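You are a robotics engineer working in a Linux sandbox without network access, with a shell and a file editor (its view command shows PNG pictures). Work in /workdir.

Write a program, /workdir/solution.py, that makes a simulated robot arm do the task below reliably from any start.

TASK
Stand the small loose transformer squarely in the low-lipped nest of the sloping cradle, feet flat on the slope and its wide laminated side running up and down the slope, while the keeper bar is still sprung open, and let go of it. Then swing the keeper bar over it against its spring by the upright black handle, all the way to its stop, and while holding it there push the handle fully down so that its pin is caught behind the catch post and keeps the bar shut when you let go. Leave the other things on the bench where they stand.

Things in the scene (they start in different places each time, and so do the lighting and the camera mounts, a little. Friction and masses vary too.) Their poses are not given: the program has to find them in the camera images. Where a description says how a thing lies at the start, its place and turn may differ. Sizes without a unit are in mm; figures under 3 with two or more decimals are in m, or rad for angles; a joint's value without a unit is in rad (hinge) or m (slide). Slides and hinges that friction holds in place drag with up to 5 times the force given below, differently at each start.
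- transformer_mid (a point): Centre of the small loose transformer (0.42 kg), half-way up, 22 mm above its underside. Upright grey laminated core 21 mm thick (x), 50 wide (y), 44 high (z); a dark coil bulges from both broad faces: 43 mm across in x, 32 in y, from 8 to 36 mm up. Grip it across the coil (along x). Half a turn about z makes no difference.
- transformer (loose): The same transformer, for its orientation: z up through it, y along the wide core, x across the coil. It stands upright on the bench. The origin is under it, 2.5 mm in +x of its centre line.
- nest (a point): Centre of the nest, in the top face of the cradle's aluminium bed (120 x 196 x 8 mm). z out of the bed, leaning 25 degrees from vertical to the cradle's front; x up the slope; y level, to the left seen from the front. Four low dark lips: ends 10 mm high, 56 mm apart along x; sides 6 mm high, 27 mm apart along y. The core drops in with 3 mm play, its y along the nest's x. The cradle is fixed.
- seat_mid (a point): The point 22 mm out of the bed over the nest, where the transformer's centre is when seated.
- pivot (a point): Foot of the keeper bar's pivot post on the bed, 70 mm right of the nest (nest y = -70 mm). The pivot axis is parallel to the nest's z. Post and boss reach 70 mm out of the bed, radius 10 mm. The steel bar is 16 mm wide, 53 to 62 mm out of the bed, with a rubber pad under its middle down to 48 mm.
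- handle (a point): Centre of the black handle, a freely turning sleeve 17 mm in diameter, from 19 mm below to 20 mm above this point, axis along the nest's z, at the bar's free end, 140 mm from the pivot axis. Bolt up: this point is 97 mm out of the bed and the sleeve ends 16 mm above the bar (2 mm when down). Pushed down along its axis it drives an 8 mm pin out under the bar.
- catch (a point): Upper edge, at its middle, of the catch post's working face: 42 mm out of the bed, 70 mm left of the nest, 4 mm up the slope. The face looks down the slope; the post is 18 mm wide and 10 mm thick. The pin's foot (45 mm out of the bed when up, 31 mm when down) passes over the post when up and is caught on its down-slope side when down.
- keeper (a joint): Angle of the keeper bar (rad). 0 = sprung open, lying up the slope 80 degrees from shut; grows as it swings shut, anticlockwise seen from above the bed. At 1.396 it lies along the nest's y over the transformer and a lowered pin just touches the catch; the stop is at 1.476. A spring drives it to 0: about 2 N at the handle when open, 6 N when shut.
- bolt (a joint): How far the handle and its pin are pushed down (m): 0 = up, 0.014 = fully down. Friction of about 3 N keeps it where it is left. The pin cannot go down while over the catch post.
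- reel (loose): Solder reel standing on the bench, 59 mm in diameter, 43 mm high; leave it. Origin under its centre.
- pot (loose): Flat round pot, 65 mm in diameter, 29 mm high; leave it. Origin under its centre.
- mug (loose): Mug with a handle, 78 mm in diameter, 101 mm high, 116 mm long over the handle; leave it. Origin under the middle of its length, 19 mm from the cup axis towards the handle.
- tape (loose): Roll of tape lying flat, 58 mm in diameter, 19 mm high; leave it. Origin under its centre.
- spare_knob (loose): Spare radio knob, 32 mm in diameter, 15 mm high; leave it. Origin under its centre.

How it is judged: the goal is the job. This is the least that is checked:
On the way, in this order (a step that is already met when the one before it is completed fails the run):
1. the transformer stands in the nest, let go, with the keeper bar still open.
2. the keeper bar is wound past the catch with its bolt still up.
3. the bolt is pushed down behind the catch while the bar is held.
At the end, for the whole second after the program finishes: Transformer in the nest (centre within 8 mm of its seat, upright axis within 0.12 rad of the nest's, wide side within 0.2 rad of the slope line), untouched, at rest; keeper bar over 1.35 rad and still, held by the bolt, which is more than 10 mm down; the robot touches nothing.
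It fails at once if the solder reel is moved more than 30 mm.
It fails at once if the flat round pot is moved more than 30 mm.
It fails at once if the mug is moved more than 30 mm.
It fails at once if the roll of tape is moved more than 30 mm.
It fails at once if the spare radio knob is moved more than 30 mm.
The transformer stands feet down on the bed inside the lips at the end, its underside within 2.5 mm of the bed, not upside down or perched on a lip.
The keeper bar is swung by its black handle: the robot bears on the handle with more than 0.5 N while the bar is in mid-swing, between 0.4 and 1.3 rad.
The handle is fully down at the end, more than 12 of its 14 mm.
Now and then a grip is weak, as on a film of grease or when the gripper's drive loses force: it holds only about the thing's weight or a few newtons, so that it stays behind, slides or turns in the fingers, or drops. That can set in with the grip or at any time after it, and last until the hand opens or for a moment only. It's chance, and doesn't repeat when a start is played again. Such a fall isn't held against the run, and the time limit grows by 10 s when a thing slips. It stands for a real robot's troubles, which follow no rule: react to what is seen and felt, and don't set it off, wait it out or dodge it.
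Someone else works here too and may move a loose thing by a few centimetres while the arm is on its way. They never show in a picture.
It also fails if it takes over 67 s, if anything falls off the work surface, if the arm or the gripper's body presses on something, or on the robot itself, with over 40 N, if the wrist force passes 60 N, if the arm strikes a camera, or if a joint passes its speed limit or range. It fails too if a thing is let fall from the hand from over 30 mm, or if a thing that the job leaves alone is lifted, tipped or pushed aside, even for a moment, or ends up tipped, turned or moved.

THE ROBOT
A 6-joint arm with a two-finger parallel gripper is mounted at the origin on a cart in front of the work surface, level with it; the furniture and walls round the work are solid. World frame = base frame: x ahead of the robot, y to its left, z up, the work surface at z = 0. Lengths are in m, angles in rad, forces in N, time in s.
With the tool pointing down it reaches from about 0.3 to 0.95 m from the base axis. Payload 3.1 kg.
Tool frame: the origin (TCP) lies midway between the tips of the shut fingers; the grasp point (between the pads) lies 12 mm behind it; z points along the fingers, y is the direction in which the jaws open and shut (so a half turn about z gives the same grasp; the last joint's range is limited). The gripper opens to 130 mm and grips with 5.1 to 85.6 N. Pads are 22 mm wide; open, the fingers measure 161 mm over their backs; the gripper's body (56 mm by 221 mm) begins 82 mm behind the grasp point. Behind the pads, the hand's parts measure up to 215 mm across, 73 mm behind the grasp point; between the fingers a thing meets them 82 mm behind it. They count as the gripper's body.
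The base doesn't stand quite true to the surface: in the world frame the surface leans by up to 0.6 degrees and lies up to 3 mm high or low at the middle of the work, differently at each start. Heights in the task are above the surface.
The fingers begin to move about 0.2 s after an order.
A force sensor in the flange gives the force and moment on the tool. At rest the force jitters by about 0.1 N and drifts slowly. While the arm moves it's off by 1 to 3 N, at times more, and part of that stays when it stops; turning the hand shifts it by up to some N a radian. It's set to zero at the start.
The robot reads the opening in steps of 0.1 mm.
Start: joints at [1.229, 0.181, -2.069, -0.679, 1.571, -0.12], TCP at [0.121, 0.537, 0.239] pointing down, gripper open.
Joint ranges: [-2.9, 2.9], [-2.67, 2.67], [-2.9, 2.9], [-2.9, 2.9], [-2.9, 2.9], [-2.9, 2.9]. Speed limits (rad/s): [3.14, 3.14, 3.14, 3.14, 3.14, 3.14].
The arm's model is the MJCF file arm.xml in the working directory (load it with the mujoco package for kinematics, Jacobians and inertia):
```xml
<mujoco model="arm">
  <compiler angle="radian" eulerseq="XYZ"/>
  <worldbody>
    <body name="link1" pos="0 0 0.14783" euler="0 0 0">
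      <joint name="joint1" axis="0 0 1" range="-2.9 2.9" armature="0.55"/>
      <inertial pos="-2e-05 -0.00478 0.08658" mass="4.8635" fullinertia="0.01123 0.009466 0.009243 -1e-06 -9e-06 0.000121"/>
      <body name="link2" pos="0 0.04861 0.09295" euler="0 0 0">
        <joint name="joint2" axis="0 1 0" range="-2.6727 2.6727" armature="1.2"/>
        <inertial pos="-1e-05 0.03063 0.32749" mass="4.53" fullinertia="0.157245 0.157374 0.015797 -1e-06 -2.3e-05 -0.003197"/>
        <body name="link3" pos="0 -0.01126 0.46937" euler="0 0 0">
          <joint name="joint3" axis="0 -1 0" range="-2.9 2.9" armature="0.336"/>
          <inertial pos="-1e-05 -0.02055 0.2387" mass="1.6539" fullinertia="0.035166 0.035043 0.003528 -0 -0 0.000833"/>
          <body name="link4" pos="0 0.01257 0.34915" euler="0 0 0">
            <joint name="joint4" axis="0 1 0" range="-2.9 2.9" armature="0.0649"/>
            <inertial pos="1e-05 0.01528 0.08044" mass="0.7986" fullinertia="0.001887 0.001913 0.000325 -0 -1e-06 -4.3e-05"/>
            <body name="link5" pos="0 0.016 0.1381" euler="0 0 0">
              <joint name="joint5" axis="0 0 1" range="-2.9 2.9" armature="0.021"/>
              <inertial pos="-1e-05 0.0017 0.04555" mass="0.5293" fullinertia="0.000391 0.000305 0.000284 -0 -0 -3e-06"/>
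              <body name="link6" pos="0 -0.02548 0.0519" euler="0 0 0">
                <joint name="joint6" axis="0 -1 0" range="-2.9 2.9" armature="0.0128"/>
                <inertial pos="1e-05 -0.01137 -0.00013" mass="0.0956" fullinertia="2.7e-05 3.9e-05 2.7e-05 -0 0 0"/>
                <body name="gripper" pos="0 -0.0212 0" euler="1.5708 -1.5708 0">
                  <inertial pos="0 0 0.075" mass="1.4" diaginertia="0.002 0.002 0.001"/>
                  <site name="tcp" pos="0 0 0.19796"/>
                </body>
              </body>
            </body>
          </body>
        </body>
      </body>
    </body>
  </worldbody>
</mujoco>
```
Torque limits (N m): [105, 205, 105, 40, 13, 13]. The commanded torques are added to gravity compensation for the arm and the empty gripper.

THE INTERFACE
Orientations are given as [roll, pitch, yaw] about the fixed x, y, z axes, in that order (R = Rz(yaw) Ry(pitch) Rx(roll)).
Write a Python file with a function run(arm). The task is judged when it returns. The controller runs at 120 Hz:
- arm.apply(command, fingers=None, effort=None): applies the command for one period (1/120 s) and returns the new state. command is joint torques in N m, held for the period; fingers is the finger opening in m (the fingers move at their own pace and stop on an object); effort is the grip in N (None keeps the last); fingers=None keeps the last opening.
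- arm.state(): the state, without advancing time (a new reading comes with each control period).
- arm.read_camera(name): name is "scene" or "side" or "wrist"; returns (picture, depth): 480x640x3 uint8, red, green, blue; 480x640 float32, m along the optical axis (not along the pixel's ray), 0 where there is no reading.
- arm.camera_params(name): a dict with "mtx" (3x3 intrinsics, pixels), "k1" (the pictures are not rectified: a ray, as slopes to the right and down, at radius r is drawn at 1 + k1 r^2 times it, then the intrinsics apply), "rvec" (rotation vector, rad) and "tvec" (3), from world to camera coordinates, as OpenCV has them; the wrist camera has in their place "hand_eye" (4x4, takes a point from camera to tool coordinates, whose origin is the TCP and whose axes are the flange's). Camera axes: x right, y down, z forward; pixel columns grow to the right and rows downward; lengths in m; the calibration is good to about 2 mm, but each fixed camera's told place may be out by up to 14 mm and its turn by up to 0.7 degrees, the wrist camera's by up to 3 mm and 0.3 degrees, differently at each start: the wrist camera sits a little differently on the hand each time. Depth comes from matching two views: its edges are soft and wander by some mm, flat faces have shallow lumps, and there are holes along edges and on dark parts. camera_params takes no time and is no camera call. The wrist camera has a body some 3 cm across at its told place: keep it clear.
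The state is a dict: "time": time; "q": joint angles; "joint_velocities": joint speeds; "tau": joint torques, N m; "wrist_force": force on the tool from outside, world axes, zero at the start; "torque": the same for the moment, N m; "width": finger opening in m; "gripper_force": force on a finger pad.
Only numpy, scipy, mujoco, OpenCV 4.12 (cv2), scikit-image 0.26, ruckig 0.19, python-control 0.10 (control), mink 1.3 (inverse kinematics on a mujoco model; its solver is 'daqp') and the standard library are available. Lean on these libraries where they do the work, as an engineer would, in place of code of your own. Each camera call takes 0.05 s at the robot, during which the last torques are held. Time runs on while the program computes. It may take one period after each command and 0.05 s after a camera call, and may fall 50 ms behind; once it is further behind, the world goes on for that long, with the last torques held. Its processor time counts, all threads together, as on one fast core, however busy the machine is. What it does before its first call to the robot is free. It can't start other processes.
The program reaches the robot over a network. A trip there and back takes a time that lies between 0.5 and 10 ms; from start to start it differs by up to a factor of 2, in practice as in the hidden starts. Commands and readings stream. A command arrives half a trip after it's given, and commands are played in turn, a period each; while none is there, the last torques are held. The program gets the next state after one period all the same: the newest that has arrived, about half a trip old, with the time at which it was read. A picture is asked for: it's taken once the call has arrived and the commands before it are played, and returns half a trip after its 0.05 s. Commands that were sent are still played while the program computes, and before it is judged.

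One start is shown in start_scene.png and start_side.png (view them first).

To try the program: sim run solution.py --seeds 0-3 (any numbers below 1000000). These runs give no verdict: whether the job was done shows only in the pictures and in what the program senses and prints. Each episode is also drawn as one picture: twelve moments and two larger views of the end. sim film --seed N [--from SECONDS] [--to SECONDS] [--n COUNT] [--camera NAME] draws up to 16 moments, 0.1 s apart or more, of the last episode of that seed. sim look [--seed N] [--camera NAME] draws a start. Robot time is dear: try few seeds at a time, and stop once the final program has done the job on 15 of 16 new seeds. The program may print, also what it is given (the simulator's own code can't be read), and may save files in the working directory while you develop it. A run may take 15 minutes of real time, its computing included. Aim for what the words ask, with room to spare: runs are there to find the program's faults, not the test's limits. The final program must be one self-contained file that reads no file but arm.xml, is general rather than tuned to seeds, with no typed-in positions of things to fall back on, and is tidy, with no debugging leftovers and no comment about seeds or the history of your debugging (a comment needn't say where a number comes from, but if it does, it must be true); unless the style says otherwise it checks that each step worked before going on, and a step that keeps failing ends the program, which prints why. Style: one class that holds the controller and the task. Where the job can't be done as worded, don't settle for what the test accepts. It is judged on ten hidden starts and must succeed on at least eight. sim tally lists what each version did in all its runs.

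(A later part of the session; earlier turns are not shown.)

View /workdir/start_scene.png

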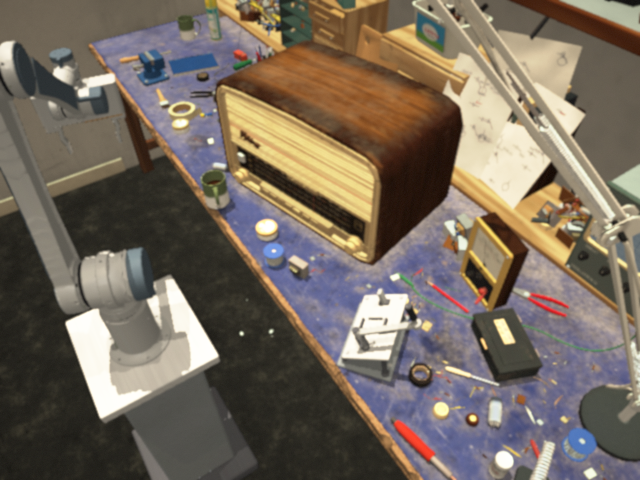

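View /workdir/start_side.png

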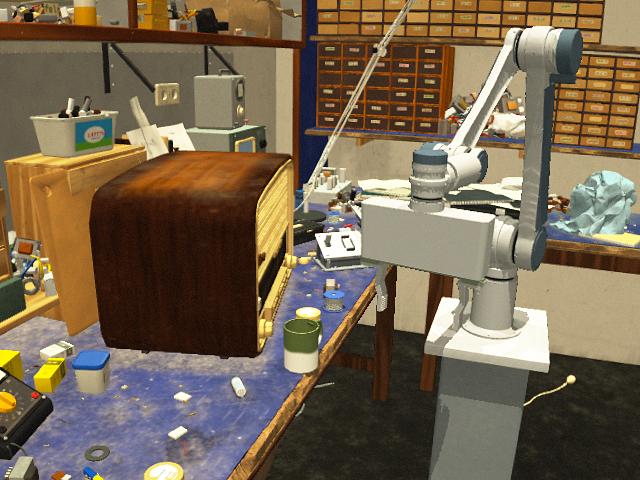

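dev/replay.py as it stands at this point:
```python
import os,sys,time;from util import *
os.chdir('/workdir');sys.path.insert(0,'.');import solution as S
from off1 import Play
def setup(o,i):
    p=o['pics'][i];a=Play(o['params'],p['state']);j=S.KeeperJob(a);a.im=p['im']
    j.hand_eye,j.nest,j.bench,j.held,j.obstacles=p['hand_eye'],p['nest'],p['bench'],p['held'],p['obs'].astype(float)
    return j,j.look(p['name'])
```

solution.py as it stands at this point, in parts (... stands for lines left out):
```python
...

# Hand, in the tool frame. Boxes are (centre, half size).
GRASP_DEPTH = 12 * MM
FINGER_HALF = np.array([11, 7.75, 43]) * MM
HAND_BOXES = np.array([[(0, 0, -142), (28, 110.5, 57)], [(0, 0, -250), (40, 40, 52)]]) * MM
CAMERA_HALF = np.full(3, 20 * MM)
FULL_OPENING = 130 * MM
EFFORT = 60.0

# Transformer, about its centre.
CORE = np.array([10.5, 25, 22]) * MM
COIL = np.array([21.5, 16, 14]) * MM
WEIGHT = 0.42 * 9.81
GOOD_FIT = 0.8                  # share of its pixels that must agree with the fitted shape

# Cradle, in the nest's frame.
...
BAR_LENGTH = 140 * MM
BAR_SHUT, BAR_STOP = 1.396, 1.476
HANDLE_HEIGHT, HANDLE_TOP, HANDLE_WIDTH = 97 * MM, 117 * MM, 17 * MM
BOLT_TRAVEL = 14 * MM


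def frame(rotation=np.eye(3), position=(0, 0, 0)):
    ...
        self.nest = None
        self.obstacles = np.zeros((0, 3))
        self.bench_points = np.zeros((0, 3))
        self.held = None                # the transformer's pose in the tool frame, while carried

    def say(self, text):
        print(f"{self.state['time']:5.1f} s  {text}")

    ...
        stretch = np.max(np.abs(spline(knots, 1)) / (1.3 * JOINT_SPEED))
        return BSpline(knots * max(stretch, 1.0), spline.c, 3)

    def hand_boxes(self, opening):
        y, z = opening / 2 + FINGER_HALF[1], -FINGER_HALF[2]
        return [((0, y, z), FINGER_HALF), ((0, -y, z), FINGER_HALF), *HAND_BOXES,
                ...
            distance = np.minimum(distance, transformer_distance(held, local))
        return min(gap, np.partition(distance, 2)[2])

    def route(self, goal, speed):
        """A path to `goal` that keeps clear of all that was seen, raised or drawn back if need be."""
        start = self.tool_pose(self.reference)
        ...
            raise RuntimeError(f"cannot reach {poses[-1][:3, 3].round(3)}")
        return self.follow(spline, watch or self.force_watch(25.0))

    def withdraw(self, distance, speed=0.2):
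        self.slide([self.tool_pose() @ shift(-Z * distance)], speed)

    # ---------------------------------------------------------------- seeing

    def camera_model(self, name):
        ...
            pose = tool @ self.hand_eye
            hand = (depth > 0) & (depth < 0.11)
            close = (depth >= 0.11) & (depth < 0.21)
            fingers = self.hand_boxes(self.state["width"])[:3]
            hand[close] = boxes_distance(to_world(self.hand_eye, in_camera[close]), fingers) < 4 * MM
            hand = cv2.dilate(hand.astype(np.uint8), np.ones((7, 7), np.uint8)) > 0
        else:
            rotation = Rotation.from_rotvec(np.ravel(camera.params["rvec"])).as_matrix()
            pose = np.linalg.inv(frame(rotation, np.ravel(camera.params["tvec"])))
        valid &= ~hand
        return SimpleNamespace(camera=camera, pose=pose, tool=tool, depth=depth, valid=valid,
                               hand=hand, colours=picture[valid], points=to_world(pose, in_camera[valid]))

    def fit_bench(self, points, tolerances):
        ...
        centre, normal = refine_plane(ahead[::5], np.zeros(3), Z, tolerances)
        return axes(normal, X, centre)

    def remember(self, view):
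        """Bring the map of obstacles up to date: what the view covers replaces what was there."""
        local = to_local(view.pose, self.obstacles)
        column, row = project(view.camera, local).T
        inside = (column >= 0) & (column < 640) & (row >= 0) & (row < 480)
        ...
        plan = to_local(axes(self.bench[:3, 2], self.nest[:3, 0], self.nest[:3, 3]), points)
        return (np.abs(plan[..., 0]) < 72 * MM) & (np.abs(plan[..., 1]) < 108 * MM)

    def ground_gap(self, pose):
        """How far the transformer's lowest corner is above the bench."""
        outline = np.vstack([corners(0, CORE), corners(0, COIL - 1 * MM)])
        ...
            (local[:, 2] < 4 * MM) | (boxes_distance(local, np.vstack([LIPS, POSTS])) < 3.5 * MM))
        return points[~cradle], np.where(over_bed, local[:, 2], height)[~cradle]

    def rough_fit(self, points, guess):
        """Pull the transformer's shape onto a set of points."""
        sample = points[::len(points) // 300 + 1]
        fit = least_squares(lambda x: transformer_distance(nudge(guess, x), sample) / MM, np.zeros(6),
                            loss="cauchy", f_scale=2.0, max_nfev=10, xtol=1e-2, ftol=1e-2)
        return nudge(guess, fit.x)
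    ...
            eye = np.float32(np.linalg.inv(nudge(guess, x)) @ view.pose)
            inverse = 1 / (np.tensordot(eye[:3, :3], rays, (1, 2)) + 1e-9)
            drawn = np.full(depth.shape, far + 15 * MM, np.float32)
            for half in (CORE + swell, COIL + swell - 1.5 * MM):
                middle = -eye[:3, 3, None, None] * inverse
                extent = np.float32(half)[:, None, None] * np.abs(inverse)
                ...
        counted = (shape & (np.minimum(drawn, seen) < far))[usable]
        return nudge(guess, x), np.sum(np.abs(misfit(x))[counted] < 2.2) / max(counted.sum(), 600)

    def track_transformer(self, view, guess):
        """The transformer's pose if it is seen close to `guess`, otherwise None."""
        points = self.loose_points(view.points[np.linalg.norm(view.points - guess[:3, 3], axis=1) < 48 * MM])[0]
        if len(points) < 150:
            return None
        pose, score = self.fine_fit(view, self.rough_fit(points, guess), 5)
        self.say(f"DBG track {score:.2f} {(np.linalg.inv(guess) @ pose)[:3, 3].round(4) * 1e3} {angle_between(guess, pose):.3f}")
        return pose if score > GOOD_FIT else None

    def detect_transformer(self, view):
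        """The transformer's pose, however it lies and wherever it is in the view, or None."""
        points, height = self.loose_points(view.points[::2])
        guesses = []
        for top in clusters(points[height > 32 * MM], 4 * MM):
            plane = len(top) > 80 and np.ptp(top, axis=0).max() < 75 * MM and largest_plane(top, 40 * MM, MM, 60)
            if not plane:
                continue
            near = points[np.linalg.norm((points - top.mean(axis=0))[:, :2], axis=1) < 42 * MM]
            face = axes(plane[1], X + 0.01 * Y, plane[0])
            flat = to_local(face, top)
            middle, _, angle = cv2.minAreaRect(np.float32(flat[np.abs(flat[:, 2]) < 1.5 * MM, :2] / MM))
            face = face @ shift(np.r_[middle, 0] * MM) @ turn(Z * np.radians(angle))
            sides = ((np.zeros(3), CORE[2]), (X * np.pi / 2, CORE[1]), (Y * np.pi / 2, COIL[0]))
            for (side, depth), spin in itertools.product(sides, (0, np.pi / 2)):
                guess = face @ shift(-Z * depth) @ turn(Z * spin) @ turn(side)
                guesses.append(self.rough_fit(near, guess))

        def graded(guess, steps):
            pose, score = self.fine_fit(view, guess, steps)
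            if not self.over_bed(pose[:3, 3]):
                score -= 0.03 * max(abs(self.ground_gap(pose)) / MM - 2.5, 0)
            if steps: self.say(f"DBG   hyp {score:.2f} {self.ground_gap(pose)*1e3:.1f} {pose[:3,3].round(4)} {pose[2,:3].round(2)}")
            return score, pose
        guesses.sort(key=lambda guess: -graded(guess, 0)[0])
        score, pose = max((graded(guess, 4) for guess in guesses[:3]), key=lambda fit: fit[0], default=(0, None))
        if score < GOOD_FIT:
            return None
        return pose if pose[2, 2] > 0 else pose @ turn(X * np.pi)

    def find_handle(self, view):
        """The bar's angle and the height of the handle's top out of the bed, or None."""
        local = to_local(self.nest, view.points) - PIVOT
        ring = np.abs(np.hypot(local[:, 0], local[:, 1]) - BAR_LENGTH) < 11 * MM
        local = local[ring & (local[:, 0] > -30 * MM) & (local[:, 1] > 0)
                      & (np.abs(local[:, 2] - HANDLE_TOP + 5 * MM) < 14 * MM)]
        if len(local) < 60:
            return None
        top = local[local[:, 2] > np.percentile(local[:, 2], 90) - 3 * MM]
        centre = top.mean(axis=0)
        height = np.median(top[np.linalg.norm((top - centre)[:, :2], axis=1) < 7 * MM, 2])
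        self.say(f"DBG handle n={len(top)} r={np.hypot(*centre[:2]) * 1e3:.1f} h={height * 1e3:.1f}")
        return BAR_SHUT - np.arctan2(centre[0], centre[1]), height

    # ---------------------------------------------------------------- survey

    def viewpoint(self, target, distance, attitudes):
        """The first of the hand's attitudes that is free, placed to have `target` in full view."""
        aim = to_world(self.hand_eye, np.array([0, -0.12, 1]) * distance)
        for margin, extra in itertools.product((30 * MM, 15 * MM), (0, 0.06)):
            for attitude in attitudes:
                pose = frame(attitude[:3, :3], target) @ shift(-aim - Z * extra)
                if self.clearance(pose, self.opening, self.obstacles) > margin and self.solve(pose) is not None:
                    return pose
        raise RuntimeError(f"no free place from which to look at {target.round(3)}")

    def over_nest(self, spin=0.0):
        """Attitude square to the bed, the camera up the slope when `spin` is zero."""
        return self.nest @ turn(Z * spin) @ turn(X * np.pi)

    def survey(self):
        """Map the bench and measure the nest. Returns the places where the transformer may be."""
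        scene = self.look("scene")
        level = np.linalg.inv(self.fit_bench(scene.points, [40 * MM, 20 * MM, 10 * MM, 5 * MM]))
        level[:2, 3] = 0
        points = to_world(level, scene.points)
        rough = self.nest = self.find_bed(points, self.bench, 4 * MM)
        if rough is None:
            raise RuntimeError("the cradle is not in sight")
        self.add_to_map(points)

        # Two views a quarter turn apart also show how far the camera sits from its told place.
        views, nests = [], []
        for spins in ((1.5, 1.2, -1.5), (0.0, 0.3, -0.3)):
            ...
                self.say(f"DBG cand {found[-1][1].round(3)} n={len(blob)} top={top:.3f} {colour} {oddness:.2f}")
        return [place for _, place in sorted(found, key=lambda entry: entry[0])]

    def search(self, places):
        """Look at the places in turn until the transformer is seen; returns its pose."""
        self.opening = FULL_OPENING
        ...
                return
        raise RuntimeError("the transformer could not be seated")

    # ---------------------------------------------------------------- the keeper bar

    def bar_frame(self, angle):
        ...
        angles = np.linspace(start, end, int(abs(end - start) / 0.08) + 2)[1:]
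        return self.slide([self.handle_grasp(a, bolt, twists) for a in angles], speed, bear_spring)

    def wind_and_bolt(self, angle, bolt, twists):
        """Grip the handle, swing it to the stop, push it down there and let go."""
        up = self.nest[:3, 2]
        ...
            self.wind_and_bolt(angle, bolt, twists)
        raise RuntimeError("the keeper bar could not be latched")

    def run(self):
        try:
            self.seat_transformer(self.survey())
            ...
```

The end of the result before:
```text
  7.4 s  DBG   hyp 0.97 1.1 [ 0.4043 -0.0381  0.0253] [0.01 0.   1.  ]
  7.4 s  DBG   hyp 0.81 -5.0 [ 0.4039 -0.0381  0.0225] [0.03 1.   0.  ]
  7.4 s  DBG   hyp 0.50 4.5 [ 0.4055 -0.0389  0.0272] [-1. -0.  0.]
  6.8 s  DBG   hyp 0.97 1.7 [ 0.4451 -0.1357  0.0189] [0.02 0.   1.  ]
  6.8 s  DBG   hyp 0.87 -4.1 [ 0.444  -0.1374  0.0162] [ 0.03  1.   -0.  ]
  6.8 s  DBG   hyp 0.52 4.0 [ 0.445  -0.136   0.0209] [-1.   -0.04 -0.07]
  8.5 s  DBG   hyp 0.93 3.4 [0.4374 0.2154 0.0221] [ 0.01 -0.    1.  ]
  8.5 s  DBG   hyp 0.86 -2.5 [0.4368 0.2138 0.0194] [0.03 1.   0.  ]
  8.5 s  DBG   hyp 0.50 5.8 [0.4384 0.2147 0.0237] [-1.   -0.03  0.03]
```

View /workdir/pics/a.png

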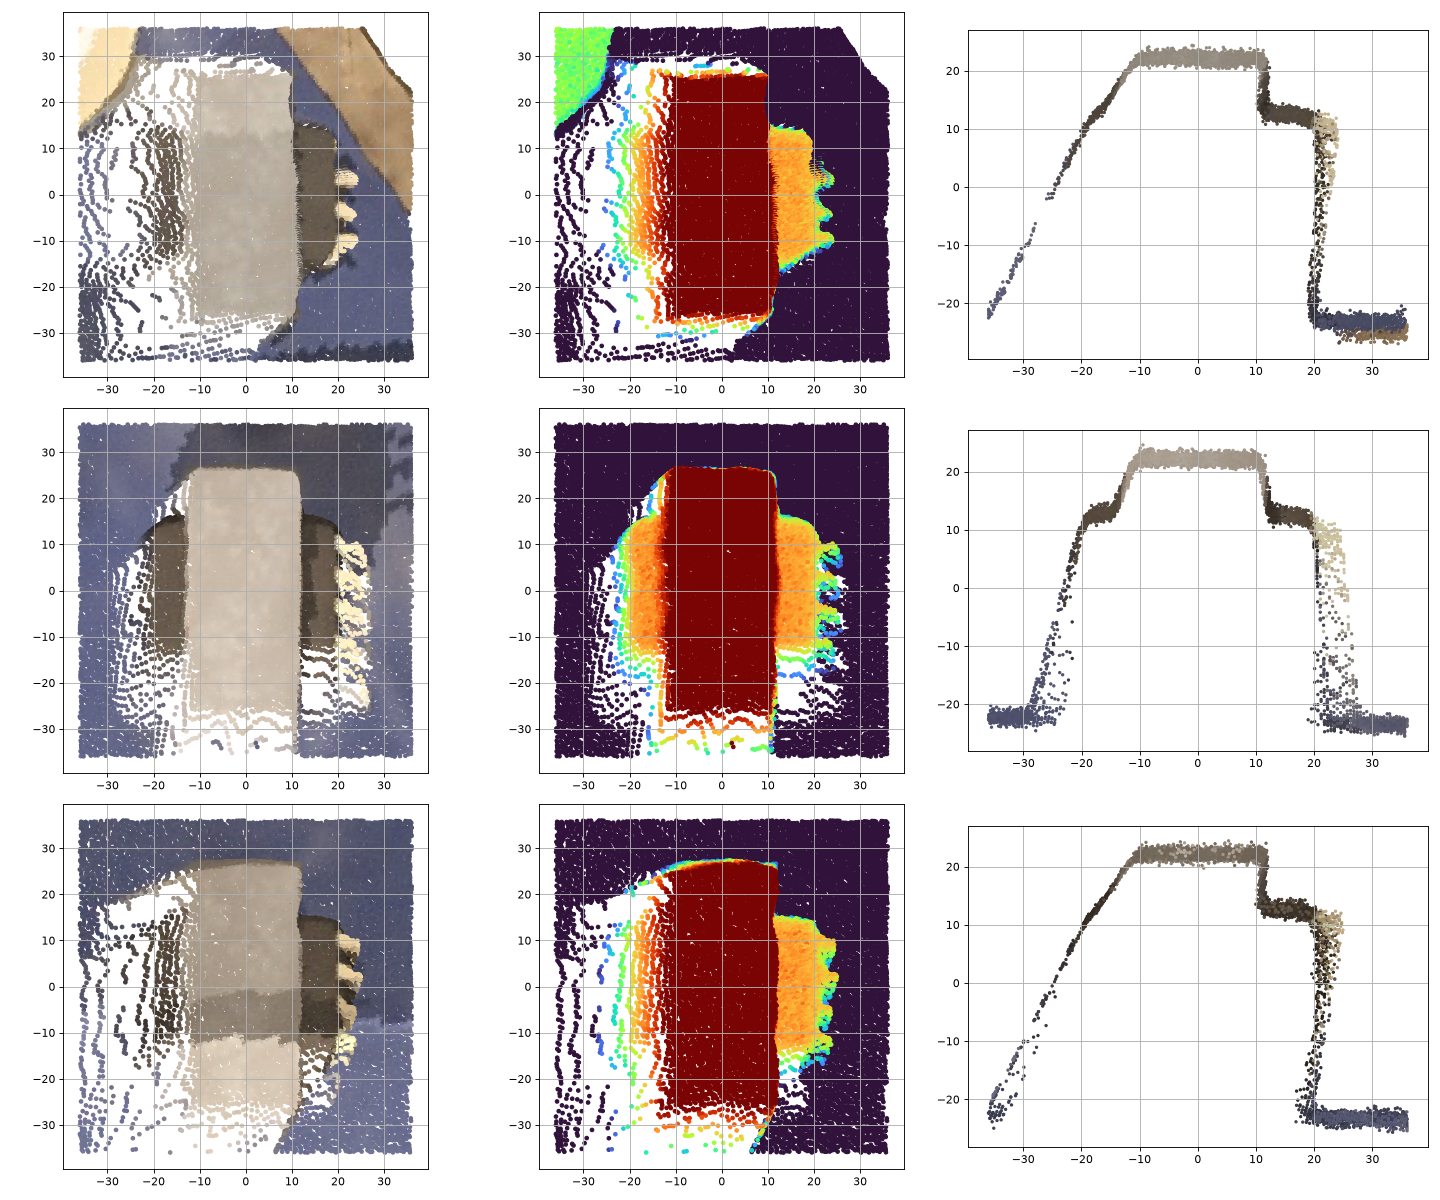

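```bash
cd /workdir; python - <<'E'
s=open('solution.py').read()
def between(a,b,new):
    global s
    i=s.index(a);j=s.index(b,i);s=s[:i]+new+s[j:]
def rep(a,b):
    global s
    assert a in s,a
    s=s.replace(a,b)
rep("FINGER_HALF = np.array([11, 7.75, 43]) * MM\n","FINGER_PARTS = np.array([[(0, 6, -15), (11, 6, 15)], [(0, 8, -58), (11, 8, 28)]]) * MM  # from a pad\n")
rep("EFFORT = 60.0\n","EFFORT = 60.0\nAPPROACH = 55 * MM              # how far short of a grip the hand stops to look\nROOMY, TIGHT = 14 * MM, 7 * MM  # clearance that is ample, and the least that will do\n")
rep("WEIGHT = 0.42","COIL_SEEN = np.array([19, 15, 12.5]) * MM   # the coil without its solder tags\nWEIGHT = 0.42")
rep("COIL + swell - 1.5 * MM","COIL_SEEN + swell")
rep("        self.held = None                # the transformer's pose in the tool frame, while carried\n",
"""        self.held = None                # the transformer's pose in the tool frame, while carried
        self.may_have_fallen = False
""")
between("    def hand_boxes(","    def route(",'''    @staticmethod
    def finger_boxes(opening):
        return [((centre + Y * opening / 2) * (1, side, 1), half)
                for centre, half in FINGER_PARTS for side in (1, -1)]

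    def lowest_point(self, pose, boxes):
        """Height over the bench of the lowest corner of boxes that move with `pose`."""
        return to_local(self.bench, to_world(pose, np.vstack([corners(*box) for box in boxes])))[:, 2].min()

    def clearance(self, pose, opening, obstacles, held=None):
        """Least gap, up to 50 mm, from the hand and what it holds to the obstacles and the bench.

        What is near the fingers is seen from close by, so their gaps count for 4 mm more.
        """
        fingers, body = self.finger_boxes(opening), [*HAND_BOXES, (self.hand_eye[:3, 3], CAMERA_HALF)]
        gap = min(50 * MM, self.lowest_point(pose, fingers[:2]) + 4 * MM, self.lowest_point(pose, body))
        local = to_local(pose, obstacles)
        local = local[(np.abs(local[:, 0]) < 0.14) & (np.abs(local[:, 1]) < 0.165) & (local[:, 2] < 0.1)]
        if len(local) < 3:
            return gap
        distance = boxes_distance(local, body)
        tips = (np.abs(local[:, 0]) < 0.08) & (local[:, 2] > -0.1)
        distance[tips] = np.minimum(distance[tips], boxes_distance(local[tips], fingers) + 4 * MM)
        if held is not None:
            distance[tips] = np.minimum(distance[tips], transformer_distance(held, local[tips]))
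        return min(gap, np.partition(distance, 2)[2])

    def room(self, poses, opening, obstacles):
        """Least clearance over several tool poses; zero if one is too tight or out of reach."""
        gap = np.inf
        for pose in poses:
            gap = min(gap, self.clearance(pose, opening, obstacles))
            if gap < TIGHT:
                return 0.0
        return gap if all(self.solve(pose) is not None for pose in poses) else 0.0

''')
between("    def withdraw(","    # ---------------------------------------------------------------- seeing",'''    def withdraw(self):
        """Draw the fingers back along themselves, or straight up where the arm cannot do that."""
        goal = self.tool_pose() @ shift(-Z * APPROACH)
        self.slide([goal if self.solve(goal) is not None else shift(Z * APPROACH) @ self.tool_pose()], 0.2)

''')
rep('''            fingers = self.hand_boxes(self.state["width"])[:3]
''','''            fingers = self.finger_boxes(self.state["width"]) + [HAND_BOXES[0]]
''')
rep('''depth=depth, valid=valid,
                               hand=hand, colours''','''picture=picture, depth=depth,
                               valid=valid, hand=hand, colours''')
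rep('''    def remember(self, view):
        """Bring the map of obstacles up to date: what the view covers replaces what was there."""
''','''    def remember(self, view, transformer=None):
        """Bring the map of obstacles up to date: what the view covers replaces what was there."""
        if transformer is not None:
            self.obstacles = self.obstacles[transformer_distance(transformer, self.obstacles) > 14 * MM]
''')
between("    def ground_gap(","    def rough_fit(",'''    def support(self, pose):
        """The normal of what a thing at `pose` rests on."""
        return (self.nest if self.over_bed(pose[:3, 3]) else self.bench)[:3, 2]

    def ground_gap(self, pose):
        """How far the transformer's lowest corner is above the bench."""
        return self.lowest_point(pose, [(0, CORE), (0, COIL - 1 * MM)])

    def loose_points(self, points):
        """The points that belong to neither bench nor cradle, and their height over either."""
        height = to_local(self.bench, points)[:, 2]
        points, height = points[height > 5 * MM], height[height > 5 * MM]
        local = to_local(self.nest, points)
        over_bed = self.over_bed(points)
        bar = to_local(self.bar_frame(0.0), points) - np.array([75, 0, 85]) * MM
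        cradle = (box_distance(bar, np.array([80, 13, 42]) * MM) < 4 * MM) | over_bed & (
            (local[:, 2] < 4 * MM) | (boxes_distance(local, np.vstack([LIPS, POSTS])) < 3.5 * MM))
        return points[~cradle], np.where(over_bed, local[:, 2], height)[~cradle]

''')
rep('''    def rough_fit(self, points, guess):
        """Pull the transformer's shape onto a set of points."""
        sample = points[::len(points) // 300 + 1]
''','''    @staticmethod
    def rough_fit(points, guess, reach):
        """Pull the transformer's shape onto those of the points that are within `reach` of it."""
        points = points[transformer_distance(guess, points) < reach]
        if len(points) < 30:
            return guess
        sample = points[::len(points) // 300 + 1]
''')
between("    def track_transformer(","    def find_handle(",'''    def track_transformer(self, view, guess):
        """The transformer's pose if it is seen close to `guess`, otherwise None."""
        pose, score = self.fine_fit(view, guess, 5)
        points = view.points[np.linalg.norm(view.points - guess[:3, 3], axis=1) < 60 * MM]
        for reach in (8 * MM, 25 * MM):
            if score < SURE_FIT:
                again = self.fine_fit(view, self.rough_fit(self.loose_points(points)[0], guess, reach), 5)
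                pose, score = max((pose, score), again, key=lambda fit: fit[1])
        self.say(f"DBG track {score:.2f} {(np.linalg.inv(guess) @ pose)[:3, 3].round(4) * 1e3} {angle_between(guess, pose):.3f}")
        return pose if score > GOOD_FIT else None

    def detect_transformer(self, view):
        """The transformer's pose, however it lies and wherever it is in the view, or None."""
        red, _, blue = view.colours[::2].T.astype(int)
        points, height = self.loose_points(view.points[::2][blue < 1.25 * red + 10])    # not the blue reel
        tops, tall = points[(height > 33 * MM) & (height < 62 * MM)], points[height > 68 * MM]
        if len(tall):
            apart = cKDTree(thin(tall, 3 * MM)[:, :2]).query(tops[:, :2], distance_upper_bound=6 * MM)[0]
            tops = tops[np.isinf(apart)]
        guesses = []
        for top in clusters(tops, 3 * MM):
            plane = len(top) > 80 and np.ptp(top, axis=0).max() < 0.1 and largest_plane(top, 40 * MM, MM, 60)
            if not plane:
                continue
            near = points[np.linalg.norm(points - plane[0], axis=1) < 60 * MM]
            face = axes(plane[1], X + 0.01 * Y, plane[0])
            flat = to_local(face, top)
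            flat = max(clusters(flat[np.abs(flat[:, 2]) < 1.5 * MM], 2.5 * MM), key=len)
            middle, _, angle = cv2.minAreaRect(np.float32(flat[:, :2] / MM))
            face = face @ shift(np.r_[middle, 0] * MM) @ turn(Z * np.radians(angle))
            sides = ((np.zeros(3), CORE[2]), (X * np.pi / 2, CORE[1]), (Y * np.pi / 2, COIL_SEEN[0]),
                     (Y * np.pi / 2, CORE[0]))
            for (side, depth), spin in itertools.product(sides, (0, np.pi / 2)):
                guess = face @ shift(-Z * depth) @ turn(Z * spin) @ turn(side)
                guesses.append(self.rough_fit(near, guess, 8 * MM))

        def graded(guess, steps):
            pose, score = self.fine_fit(view, guess, steps)
            if not self.over_bed(pose[:3, 3]):
                score -= 0.03 * np.clip(abs(self.ground_gap(pose) / MM - 1) - 2, 0, 4)
            if steps: self.say(f"DBG   hyp {score:.2f} {self.ground_gap(pose)*1e3:.1f} {pose[:3,3].round(4)} {pose[2,:3].round(2)}")
            return pose, score
        guesses.sort(key=lambda guess: -graded(guess, 0)[1])
        pose, score = max((graded(guess, 4) for guess in guesses[:4]), key=lambda fit: fit[1], default=(None, 0))
        return pose if score > GOOD_FIT else None

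    def orient(self, view, pose, before):
        """Choose among the shape's four like poses: the bright solder tags are on +x, near the top."""
        local = to_local(pose, to_world(view.pose, view.camera.rays * view.depth[..., None]))
        coil = np.all(np.abs(local) < np.array([28, 14, 16]) * MM, axis=2) & (np.abs(local[..., 0]) > 13 * MM)
        local, (red, _, blue) = local[coil], view.picture[coil].T.astype(int)
        dark = np.median(red) if len(red) else 255
        tags = local[(np.abs(local[:, 0]) > 18.5 * MM) & (red > 1.5 * dark) & (red > blue + 25)]
        # Tags that cannot be seen are on the far side.
        x, _, z = np.median(tags, axis=0) if len(tags) > 20 else -to_local(pose, view.pose[:3, 3]) * X
        self.say(f"DBG tags n={len(tags)} x={x * 1e3:.1f} z={z * 1e3:.1f} up={pose[2, 2]:.2f}")
        if x < 0:
            pose = pose @ turn(Z * np.pi)
        flipped = pose @ turn(X * np.pi)
        if not self.may_have_fallen:
            return pose if pose[2, 2] > 0 else flipped
        if abs(z) > 5 * MM:
            return pose if z > 0 else flipped
        if abs(pose[2, 2]) > 0.5:
            return pose if pose[2, 2] > 0 else flipped
        return min(pose, flipped, key=lambda candidate: angle_between(candidate, before))

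    def locate(self, before=None):
        """Look for the transformer from where the hand is, and bring the map up to date."""
        view = self.look()
        pose = None if before is None else self.track_transformer(view, before)
        if pose is None or angle_between(pose, before) > 0.5 or self.may_have_fallen:
            pose = self.detect_transformer(view)
            if pose is not None:
                pose = self.orient(view, pose, np.eye(4) if before is None else before)
                self.may_have_fallen = False
                self.say(f"transformer at {pose[:3, 3].round(3)}, {np.arccos(pose[2, 2]):.2f} rad off upright")
        self.remember(view, pose)
        return pose

''')
rep("GOOD_FIT = 0.8                  #","GOOD_FIT, SURE_FIT = 0.8, 0.92  #")
between("    def search(","    # ---------------------------------------------------------------- the keeper bar",'''    def search(self, places, before=None):
        """Look at the places in turn until the transformer is seen; returns its pose."""
        self.opening = FULL_OPENING
        # Leaning back with the picture's long side ahead also shows what stands behind the place.
        attitudes = [turn(-Y * lean) @ turn(Z * yaw) @ turn(X * np.pi)
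                     for lean in (0.25, 0.1, 0.4) for yaw in (-np.pi / 2, np.pi / 2, 0)]
        for place in places:
            self.travel(self.viewpoint(place, 0.36, attitudes))
            self.bench = self.fit_bench(self.look().points, [12 * MM, 4 * MM, 2 * MM])
            pose = self.locate(before)
            if pose is not None:
                return pose
        raise RuntimeError("the transformer is not to be found")

    def search_near(self, before):
        spot = before[:3, 3] * (1, 1, 0) + Z * CORE[2]
        return self.search([spot + Y * aside for aside in (0, -0.12, 0.12, -0.25)], before)

    # ---------------------------------------------------------------- planning a grip

    def obstacles_but(self, pose):
        return self.obstacles[transformer_distance(pose, self.obstacles) > 4 * MM]

    def grips(self, pose):
        """Ways to grip the transformer at `pose`, the plainest first."""
        upright = pose[:3, 2] @ self.support(pose) > 0.98
        now, options = self.tool_pose(), []
        for quarter in range(4):
            across_coil = quarter % 2 == 1
            square = turn(Z * quarter * np.pi / 2) @ turn(X * np.pi)
            down = -(pose @ square)[2, :3]
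            if abs(down[1]) > 0.5:
                continue
            steepest = 0.0 if upright else np.arctan2(down[0], down[2])
            pitches = [p for p in steepest + np.array([0, 0.25, -0.25, 0.5, -0.5, 0.8, -0.8])]
            pitches += [0.0] * (0.05 < abs(steepest) < 0.7)
            leans = (0, 0.08, -0.08, 0.16, -0.16, 0.25, -0.25) if across_coil and upright else (0,)
            asides = (0, 6 * MM, -6 * MM) if across_coil else (0,)
            width = 2 * (COIL[0] if across_coil else CORE[1])
            turning = 0.15 * angle_between(now, pose @ square @ turn(Y * steepest))
            for pitch, lean, aside, spare in itertools.product(pitches, leans, asides, (28 * MM, 15 * MM)):
                cost = (turning + 4 * abs(lean) + 2 * min(abs(pitch), 0.8) + abs(pitch - steepest)
                        + 0.3 * (aside != 0) + 0.3 * (spare < 20 * MM) + 2.0 * (not across_coil))
                options.append(SimpleNamespace(cost=cost, across_coil=across_coil, square=square, pitch=pitch,
                                               lean=lean, aside=aside, opening=width + spare,
                                               kind=(quarter, pitch)))
        for grip in sorted(options, key=lambda option: option.cost):
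            middle = pose @ grip.square @ turn(Y * grip.pitch) @ shift(X * grip.aside)
            grip.pose = middle @ turn(X * grip.lean) @ shift(Z * GRASP_DEPTH)
            rise = shift(Z * max(6 * MM - self.lowest_point(grip.pose, self.finger_boxes(grip.opening)), 0))
            grip.pose = rise @ grip.pose
            grip.held = np.linalg.inv(rise @ middle @ shift(Z * GRASP_DEPTH)) @ pose
            if rise[2, 3] < 9 * MM:
                yield grip

    def free_spots(self, pose, obstacles):
        """Places near `pose` that are well on the bench and away from other things."""
        grid = np.mgrid[-10:11, -12:13, :1].reshape(3, -1).T * 20 * MM
        spots = (pose[:3, 3] + grid[np.argsort(np.linalg.norm(grid, axis=1))]) * (1, 1, 0)
        spots = spots[cKDTree(obstacles[:, :2]).query(spots[:, :2], k=3)[0][:, 2] > 50 * MM]
        ring = spots[:, None, :2] + 45 * MM * np.array([(1, 0), (-1, 0), (0, 1), (0, -1)])
        on_bench = cKDTree(self.bench_points[:, :2]).query(ring)[0] < 15 * MM
        on_bench |= np.linalg.norm(ring - pose[:2, 3], axis=2) < 35 * MM
        chosen = []
        for spot in spots[on_bench.all(axis=1)]:
            if len(chosen) < 5 and all(np.linalg.norm(spot - other) > 35 * MM for other in chosen):
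                chosen.append(spot)
        return chosen

    def waystations(self, pose, obstacles):
        """Poses on the bench for a change of grip, with their costs.

        Standing, with room for a square grip across the coil; or, for a transformer that cannot be
        stood up in one go, lying with its top to one side.
        """
        stations = []
        for spot in self.free_spots(pose, obstacles):
            way = 4 * np.linalg.norm((spot - pose[:3, 3])[:2])
            attitudes = [(way, turn(Z * yaw)) for yaw in np.arange(12) * np.pi / 6]
            if pose[2, 2] < 0.5:
                attitudes += [(way + 4, turn(X * side * np.pi / 2) @ turn(Z * quarter * np.pi / 2))
                              for side in (1, -1) for quarter in range(4)]
            for cost, attitude in attitudes:
                station = shift(spot) @ attitude
                station = shift(-Z * self.ground_gap(station)) @ station
                if attitude[2, 2] > 0.5:
                    grips = [station @ turn(Z * yaw) @ turn(X * np.pi) @ shift(Z * GRASP_DEPTH)
                             for yaw in (np.pi / 2, -np.pi / 2)]
                    if all(self.room([grip], 70 * MM, obstacles) < 13 * MM for grip in grips):
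                        continue
                stations.append((cost + 0.1 * angle_between(pose, station), station))
        return sorted(stations, key=lambda entry: entry[0])

    def first_fit(self, targets, held, obstacles):
        """The first (cost, pose) at which the hand can put the transformer down and leave it."""
        for cost, target in targets:
            tool = target @ np.linalg.inv(held)
            stops = [tool, shift(self.support(target) * 28 * MM) @ tool, tool @ shift(-Z * APPROACH)]
            if tool[2, 2] < -0.6 and self.room(stops, 66 * MM, obstacles):
                return cost, target
        return np.inf, None

    def seats(self, held):
        """The two seated poses, led by the one with the hand steeper and the camera up the slope."""
        seats = [self.nest @ shift(Z * SEAT_HEIGHT) @ turn(Z * yaw) for yaw in (np.pi / 2, -np.pi / 2)]
        tools = [seat @ np.linalg.inv(held) for seat in seats]
        order = np.argsort([tool[2, 2] - 0.05 * tool[:3, 0] @ self.nest[:3, 0] for tool in tools])
        return [(0.0, seats[i]) for i in order]

    def plan_grip(self, pose):
        """The best grip together with where it takes the transformer: the nest, or a waystation."""
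        obstacles = self.obstacles_but(pose)
        near = obstacles[(np.linalg.norm((obstacles - pose[:3, 3])[:, :2], axis=1) < 0.33) & (obstacles[:, 2] < 0.4)]
        best, best_cost, stations, onward = None, np.inf, None, {}
        for grip in self.grips(pose):
            if grip.cost >= best_cost:
                break
            stops = [grip.pose, grip.pose @ shift(-Z * APPROACH), shift(self.support(pose) * 40 * MM) @ grip.pose]
            gap = self.room(stops, grip.opening, near)
            cost = grip.cost + max(ROOMY - gap, 0) / (5 * MM)
            if not gap or cost >= best_cost:
                continue
            if grip.kind not in onward:
                extra, target = np.inf, None
                if grip.across_coil and abs(grip.pitch) < 0.6:
                    extra, target = self.first_fit(self.seats(grip.held), grip.held, obstacles)
                if target is None:
                    stations = self.waystations(pose, near) if stations is None else stations
                    extra, target = self.first_fit(stations, grip.held, near)
                    extra += 2.0 * grip.across_coil
                onward[grip.kind] = extra, target
            extra, grip.target = onward[grip.kind]
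            if cost + extra < best_cost:
                best, best_cost = grip, cost + extra
                grip.gap = gap
        if best is None:
            raise RuntimeError("there is no room to grip the transformer")
        self.say(f"DBG grip coil={best.across_coil} pitch={best.pitch:.2f} lean={best.lean} aside={best.aside} open={best.opening:.3f} gap={best.gap * 1e3:.1f} cost={best_cost:.2f} to {best.target[:3, 3].round(3)} up={best.target[2, 2]:.2f}")
        return best

    # ---------------------------------------------------------------- the transformer

    def approach(self, pose):
        """Bring the open fingers round the transformer. Returns its pose and the grip, or no grip."""
        grip = self.plan_grip(pose)
        for _ in range(4):
            self.opening = grip.opening
            self.travel(grip.pose @ shift(-Z * APPROACH))
            seen = self.locate(pose)
            if seen is None:
                break
            pose, grip = seen, self.plan_grip(seen)
            above, tool = grip.pose @ shift(-Z * APPROACH), self.tool_pose()
            if np.linalg.norm((above - tool)[:3, 3]) > 9 * MM or angle_between(above, tool) > 0.12:
                continue
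            self.opening = grip.opening
            self.hold(0.3 if abs(self.state["width"] - grip.opening) > 3 * MM else 0)
            if self.slide([above @ shift(Z * 10 * MM), grip.pose], 0.09, self.force_watch(8.0)):
                seen = self.track_transformer(self.look(), pose)
                if seen is not None and np.linalg.norm((seen - pose)[:3, 3]) < 4 * MM:
                    return seen, grip
            self.say("the transformer is not squarely between the fingers")
            self.withdraw()
            break
        return pose, None

    def measure_held(self):
        """Update the transformer's pose in the hand. Returns how far it has slid; inf if unseen."""
        view = self.look()
        seen = self.track_transformer(view, view.tool @ self.held)
        if seen is None:
            return np.inf
        before, self.held = self.held, np.linalg.inv(view.tool) @ seen
        # Closing jaws may centre and square it; sliding and turning in the plane of the pads is slip.
        turned = Rotation.from_matrix(self.held[:3, :3] @ before[:3, :3].T).as_rotvec()[1]
        slid = np.linalg.norm((self.held - before)[(0, 2), 3]) + abs(turned) * 20 * MM
        self.say(f"DBG slid {slid * 1e3:.1f} width {self.state['width'] * 1e3:.1f} force {self.state['gripper_force']:.1f}")
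        return slid

    def hand_is_empty(self):
        return self.state["width"] < 2 * CORE[0] - 5 * MM

    def let_go(self, opening):
        self.held, self.load = None, np.zeros(3)
        self.set_fingers(max(opening, min(self.state["width"] + 12 * MM, FULL_OPENING)))
        self.withdraw()

    def lift(self, pose, grip):
        """Close the fingers and lift. If the transformer slips, put it back and return False."""
        self.held = np.linalg.inv(self.tool_pose()) @ pose
        self.set_fingers(0.0)
        self.load = Z * WEIGHT
        up = self.support(pose)
        for height, speed in ((14 * MM, 0.1), (45 * MM, 0.2)):
            free = self.slide([shift(up * height) @ grip.pose], speed)
            if self.hand_is_empty() or self.measure_held() > 4 * MM or not free:
                break
        else:
            self.obstacles = self.obstacles[transformer_distance(pose, self.obstacles) > 6 * MM]
            return True
        self.say("the transformer slips in the fingers; putting it back")
        if not self.hand_is_empty():
            self.slide([grip.pose], 0.06, self.force_watch(8.0, up))
        self.may_have_fallen = True
        self.let_go(grip.opening)
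        return False

    def is_seated(self, pose):
        local = np.linalg.inv(self.nest) @ pose
        x, y, z = local[:3, 3]
        self.say(f"DBG seat {(local[:3, 3] * 1e3).round(1)} tilt {np.arccos(min(abs(local[2, 2]), 1)):.3f} yaw {local[0, 0]:.3f}")
        return (max(abs(x), abs(y)) < 5 * MM and -2 * MM < z - SEAT_HEIGHT < 3.5 * MM
                and local[2, 2] > np.cos(0.07) and abs(local[0, 0]) < 0.15)

    def put_down(self, target, start):
        """Carry the transformer to `target`, lower it to contact and let go. Returns where it was left."""
        to_nest = self.over_bed(target[:3, 3])
        targets = self.seats(self.held) if to_nest else [(0, target)]
        target = self.first_fit(targets, self.held, self.obstacles)[1]
        if target is None:
            self.say("it sits too crookedly in the hand; putting it back")
            target, to_nest = start, False
        up = self.support(target)
        self.travel(shift(up * 28 * MM) @ target @ np.linalg.inv(self.held), 0.35, self.hand_is_empty)
        for attempt in range(3):
            if self.hand_is_empty():
                self.say("the transformer has slipped out of the hand")
                self.may_have_fallen = True
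                break
            self.measure_held()
            tool = target @ np.linalg.inv(self.held)
            self.slide([shift(up * 15 * MM) @ tool], 0.06)
            self.hold(0.1)
            self.slide([shift(-up * 5 * MM) @ tool], 0.025, self.force_watch(7.0, up))
            if not to_nest or self.measure_held() == np.inf or self.is_seated(self.tool_pose() @ self.held):
                break
            self.say("the transformer is caught on a lip")
            if attempt < 2:
                self.slide([shift(up * 20 * MM) @ self.tool_pose()], 0.06)
        left = self.tool_pose() @ self.held
        self.let_go(62 * MM)
        return left

    def seat_transformer(self, places):
        pose = self.search(places)
        for _ in range(6):
            pose, grip = self.approach(pose)
            if grip is not None and self.lift(pose, grip):
                pose = self.put_down(grip.target, pose)
            seen = self.locate(pose)
            pose = self.search_near(pose) if seen is None else seen
            if self.is_seated(pose):
                self.say("the transformer stands in the nest")
                return
        raise RuntimeError("the transformer could not be seated")

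''')
between("    def wind_and_bolt(","    def run(self):",'''    def read_keeper(self):
        """The bar's angle and the bolt's depth as the camera sees them, or None."""
        seen = self.find_handle(self.look())
        if seen is None:
            return None
        if self.raised_top is None:
            self.raised_top = seen[1]
        self.say(f"keeper at {seen[0]:.3f} rad, bolt {(self.raised_top - seen[1]) / MM:.1f} mm down")
        return seen[0], self.raised_top - seen[1]

    def grip_handle(self, angle, bolt, twists):
        """Move the open fingers round the handle and close them. Returns True if they have it."""
        if not self.slide([self.handle_grasp(angle, bolt, twists)], 0.1, self.force_watch(10.0)):
            return False
        self.set_fingers(0.0)
        return not self.handle_is_lost()

    def handle_is_lost(self):
        return self.state["width"] < HANDLE_WIDTH - 6 * MM

    def bolt_at_stop(self, bolt, twists):
        """Press the bar on to its stop and push the handle down there. Returns what is seen after."""
        up, ahead = self.nest[:3, 2], self.bar_frame(BAR_STOP)[:3, 1]
        self.swing(BAR_STOP + 0.1, bolt, twists, 0.025, self.force_watch(8.0, -ahead))
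        seen = self.read_keeper()
        if seen is None or seen[0] < BAR_STOP - 0.025:
            return seen
        pressed = self.bar_angle() + 0.02
        self.slide([self.handle_grasp(pressed, depth, twists) for depth in (bolt, BOLT_TRAVEL + 3 * MM)],
                   0.025, self.force_watch(35.0, up))
        return self.read_keeper()

    def wind_and_bolt(self, angle, bolt, twists):
        """Swing the gripped handle to the stop, push it down, and ease the bar back to where it rests."""
        if angle < BAR_SHUT - 0.1:
            bolt = -1.5 * MM    # a slight upward pull keeps the pin above the catch post
            jam = self.force_watch(30.0)
            self.swing(BAR_STOP - 0.06, bolt, twists, 0.14, lambda: jam() or self.handle_is_lost())
        for attempt in range(3):
            seen = None if self.handle_is_lost() else self.bolt_at_stop(bolt, twists)
            if seen is None or seen[0] < BAR_SHUT - 0.1 or seen[1] > BOLT_DOWN or attempt == 2:
                break
            self.say("the handle slips; gripping it afresh with a finger still behind it")
            bolt = seen[1]
            self.set_fingers(HANDLE_WIDTH + 9 * MM)
            self.grip_handle(BAR_STOP - 0.01, bolt, twists)
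        if not self.handle_is_lost():
            caught = seen is not None and seen[1] > BOLT_TRAVEL / 2
            depth = to_local(self.handle_grasp(0, 0, twists), self.tool_pose()[:3, 3])[2]
            self.swing(BAR_SHUT + 0.01 if caught else 0.0, depth, twists, 0.04 if caught else 0.1,
                       self.force_watch(14.0))

    def latch_keeper(self):
        twists = self.plan_swing()
        self.opening = 50 * MM
        seen = None
        for _ in range(4):
            if seen is None or abs(seen[0] - self.bar_angle()) > 0.1:
                self.travel(self.handle_grasp(0.0 if seen is None else seen[0], -APPROACH, twists))
                seen = self.read_keeper()
            if seen is None:
                raise RuntimeError("the handle is not in sight")
            if self.grip_handle(*seen, twists):
                self.wind_and_bolt(*seen, twists)
            self.let_go(50 * MM)
            seen = self.read_keeper()
            if seen is not None and seen[0] > BAR_SHUT - 0.04 and seen[1] > BOLT_DOWN:
                return
        raise RuntimeError("the keeper bar could not be latched")

''')
rep("BOLT_TRAVEL = 14 * MM\n","BOLT_TRAVEL, BOLT_DOWN = 14 * MM, 13 * MM\n")
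rep("        self.may_have_fallen = False\n\n    def say","        self.may_have_fallen = False\n        self.raised_top = None          # height of the handle's top as seen with the bolt up\n\n    def say")
open('solution.py','w').write(s)
E
cd dev; cat > v9.py <<'E'
from replay import *
for f,i in [('224264484',3),('224326752',3),('224326752',4),('224293008',3),('224301520',3),('224301520',4),('224301520',5),('224299055',4),('224307555',4)]:
    o=load(f);j,v=setup(o,i);print('---',f,i);j.bench=j.fit_bench(v.points,[.012,.004,.002])
    for k in range(1,i):j.add_to_map(setup(o,k)[1].points[::3]) if k==3 and 0 else None
    t=time.time();T=j.locate();t1=time.time()
    try:j.plan_grip(T)
    except RuntimeError as e:print(e)
    print(round(t1-t,2),round(time.time()-t1,2))
o=load('224326752');j,v=setup(o,4);T=j.locate();j,v=setup(o,5);j.track_transformer(v,T)
E
OMP_NUM_THREADS=1 python v9.py
```

```text
--- 224264484 3
  6.4 s  DBG   hyp 0.99 0.5 [0.455  0.1927 0.0251] [-0.03  0.    1.  ]
  6.4 s  DBG   hyp 0.82 -5.7 [0.4545 0.1937 0.0225] [-0.04  1.   -0.03]
  6.4 s  DBG   hyp 0.79 -0.6 [0.4572 0.1932 0.0256] [-0.61  0.01 -0.8 ]
  6.4 s  DBG   hyp 0.60 -4.3 [0.4602 0.1955 0.0241] [-0.68  0.74  0.04]
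  6.4 s  DBG tags n=139 x=-21.2 z=5.0 up=1.00
  6.4 s  transformer at [0.455 0.193 0.025], 0.03 rad off upright
  6.4 s  DBG grip coil=False pitch=0.25 lean=0 aside=0 open=0.078 gap=12.5 cost=3.46 to [0.415 0.193 0.025] up=1.00
0.21 0.49
--- 224326752 3
  5.9 s  DBG   hyp 0.98 0.7 [ 0.4027 -0.0379  0.0258] [0.04 0.01 1.  ]
  5.9 s  DBG   hyp 0.80 -5.6 [ 0.4018 -0.0387  0.0231] [ 0.05  1.   -0.03]
  5.9 s  DBG   hyp 0.78 -0.4 [ 0.4047 -0.0391  0.0262] [-0.62  0.01  0.79]
  5.9 s  DBG   hyp 0.60 3.9 [ 0.4024 -0.0397  0.0285] [-1.   -0.02 -0.1 ]
  5.9 s  DBG tags n=112 x=21.3 z=7.3 up=1.00
  5.9 s  transformer at [ 0.403 -0.038  0.026], 0.04 rad off upright
  5.9 s  DBG grip coil=True pitch=0.00 lean=0 aside=-0.006 open=0.071 gap=12.5 cost=0.70 to [ 0.482 -0.269  0.091] up=0.91
0.25 0.03
--- 224326752 4
  7.4 s  DBG   hyp 0.96 1.2 [ 0.4043 -0.038   0.0253] [0.02 0.   1.  ]
  7.4 s  DBG   hyp 0.76 -4.7 [ 0.404  -0.0377  0.0225] [ 0.03  1.   -0.  ]
  7.4 s  DBG   hyp 0.51 5.3 [ 0.4052 -0.039   0.028 ] [-1.    0.01 -0.01]
  7.4 s  DBG   hyp 0.48 2.6 [ 0.4065 -0.041   0.0271] [-0.99  0.09 -0.07]
  7.4 s  DBG tags n=294 x=21.6 z=9.3 up=1.00
  7.4 s  transformer at [ 0.404 -0.038  0.025], 0.02 rad off upright
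  7.4 s  DBG grip coil=True pitch=0.00 lean=0 aside=-0.006 open=0.071 gap=9.4 cost=1.28 to [ 0.482 -0.269  0.091] up=0.91
0.23 0.07
--- 224293008 3
  5.6 s  DBG   hyp 0.98 0.6 [ 0.4448 -0.1346  0.0187] [ 0.02 -0.01  1.  ]
  5.6 s  DBG   hyp 0.80 -5.2 [ 0.4441 -0.1357  0.016 ] [ 0.03  1.   -0.01]
  5.6 s  DBG   hyp 0.77 -0.9 [ 0.4468 -0.1351  0.019 ] [-0.62 -0.01  0.79]
  5.6 s  DBG   hyp 0.57 -5.0 [ 0.4483 -0.1377  0.0169] [-0.62  0.79  0.  ]
  5.6 s  DBG tags n=117 x=21.4 z=6.7 up=1.00
  5.6 s  transformer at [ 0.445 -0.135  0.019], 0.02 rad off upright
  5.6 s  DBG grip coil=True pitch=0.00 lean=0 aside=0 open=0.071 gap=14.0 cost=0.09 to [ 0.458 -0.346  0.087] up=0.90
0.24 0.01
--- 224301520 3
  6.4 s  DBG   hyp 0.99 1.0 [0.4276 0.2031 0.0213] [ 0.03 -0.    1.  ]
  6.4 s  DBG   hyp 0.77 -5.2 [0.4271 0.2019 0.0186] [ 0.04  1.   -0.02]
  6.4 s  DBG   hyp 0.74 0.3 [0.4309 0.2028 0.0221] [-0.7   0.02  0.72]
  6.4 s  DBG   hyp 0.59 4.6 [0.4284 0.2033 0.0237] [-1.    0.02 -0.03]
  6.4 s  DBG tags n=112 x=21.2 z=8.4 up=1.00
  6.4 s  transformer at [0.428 0.203 0.021], 0.03 rad off upright
  6.4 s  DBG grip coil=True pitch=0.00 lean=0.08 aside=0.006 open=0.071 gap=11.0 cost=1.28 to [ 0.466 -0.319  0.089] up=0.91
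0.22 0.11
--- 224301520 4
  7.7 s  DBG   hyp 0.96 1.0 [0.4373 0.2154 0.0222] [ 0.02 -0.01  1.  ]
  7.7 s  DBG   hyp 0.77 -5.0 [0.4366 0.2135 0.0194] [0.04 1.   0.01]
  7.7 s  DBG   hyp 0.53 5.0 [0.4382 0.2154 0.0249] [-1.   -0.01 -0.03]
  7.7 s  DBG   hyp 0.45 12.6 [0.5721 0.1395 0.0349] [ 0.98  0.17 -0.11]
  7.7 s  DBG tags n=243 x=21.9 z=9.2 up=1.00
  7.7 s  transformer at [0.437 0.215 0.022], 0.02 rad off upright
  7.7 s  DBG grip coil=True pitch=0.00 lean=0.25 aside=0 open=0.071 gap=8.7 cost=2.08 to [ 0.466 -0.319  0.089] up=0.91
0.27 0.27
--- 224301520 5
  8.5 s  DBG   hyp 0.96 1.2 [0.4372 0.2155 0.0221] [ 0.02 -0.    1.  ]
  8.5 s  DBG   hyp 0.75 -4.6 [0.4367 0.2138 0.0194] [0.02 1.   0.  ]
  8.5 s  DBG   hyp 0.55 4.5 [0.4384 0.2148 0.0243] [-1.   -0.01  0.03]
  8.5 s  DBG   hyp 0.50 2.9 [0.4391 0.2135 0.024 ] [-1.    0.09  0.04]
  8.5 s  DBG tags n=279 x=21.7 z=9.6 up=1.00
  8.5 s  transformer at [0.437 0.215 0.022], 0.02 rad off upright
  8.5 s  DBG grip coil=True pitch=0.00 lean=0.25 aside=0 open=0.071 gap=9.0 cost=2.04 to [ 0.466 -0.319  0.089] up=0.91
0.29 0.24
--- 224299055 4
  6.7 s  DBG   hyp 0.96 1.6 [ 0.3966 -0.1376  0.024 ] [0.01 0.01 1.  ]
  6.7 s  DBG   hyp 0.75 -4.6 [ 0.3954 -0.1385  0.0213] [ 0.03  1.   -0.02]
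  6.7 s  DBG   hyp 0.64 -0.3 [ 0.3974 -0.1391  0.0244] [-0.62 -0.01  0.79]
  6.7 s  DBG   hyp 0.51 5.3 [ 0.3959 -0.1383  0.0266] [-1.   -0.02  0.  ]
  6.7 s  DBG tags n=298 x=22.7 z=6.8 up=1.00
  6.7 s  transformer at [ 0.397 -0.138  0.024], 0.01 rad off upright
  6.7 s  DBG grip coil=True pitch=0.00 lean=0 aside=0 open=0.071 gap=15.3 cost=0.00 to [ 0.516 -0.299  0.09 ] up=0.90
0.2 0.01
--- 224307555 4
  7.4 s  DBG   hyp 0.99 0.9 [0.4374 0.0111 0.024 ] [ 0.01 -0.01  1.  ]
  7.4 s  DBG   hyp 0.78 -5.0 [0.4365 0.01   0.0213] [ 0.03  1.   -0.01]
  7.4 s  DBG   hyp 0.77 -0.5 [0.4389 0.0098 0.0244] [-0.63 -0.02  0.77]
  7.4 s  DBG   hyp 0.61 4.1 [0.4372 0.01   0.0266] [-0.99 -0.01 -0.11]
  7.4 s  DBG tags n=71 x=21.1 z=7.7 up=1.00
  7.4 s  transformer at [0.437 0.011 0.024], 0.01 rad off upright
  7.4 s  DBG grip coil=True pitch=0.00 lean=0 aside=0 open=0.071 gap=14.2 cost=0.09 to [ 0.463 -0.319  0.093] up=0.90
0.29 0.01
  7.4 s  DBG   hyp 0.96 1.1 [ 0.4042 -0.038   0.0253] [0.02 0.   1.  ]
  7.4 s  DBG   hyp 0.75 -4.9 [ 0.404  -0.0377  0.0225] [ 0.03  1.   -0.  ]
  7.4 s  DBG   hyp 0.51 5.2 [ 0.4051 -0.0391  0.0279] [-1.    0.01 -0.  ]
  7.4 s  DBG   hyp 0.49 2.4 [ 0.4062 -0.0417  0.0271] [-0.99  0.09 -0.07]
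  7.4 s  DBG tags n=294 x=21.6 z=9.3 up=1.00
  7.4 s  transformer at [ 0.404 -0.038  0.025], 0.02 rad off upright
  8.7 s  DBG track 0.93 [ 0.1  0.2 -0.1] 0.035
```

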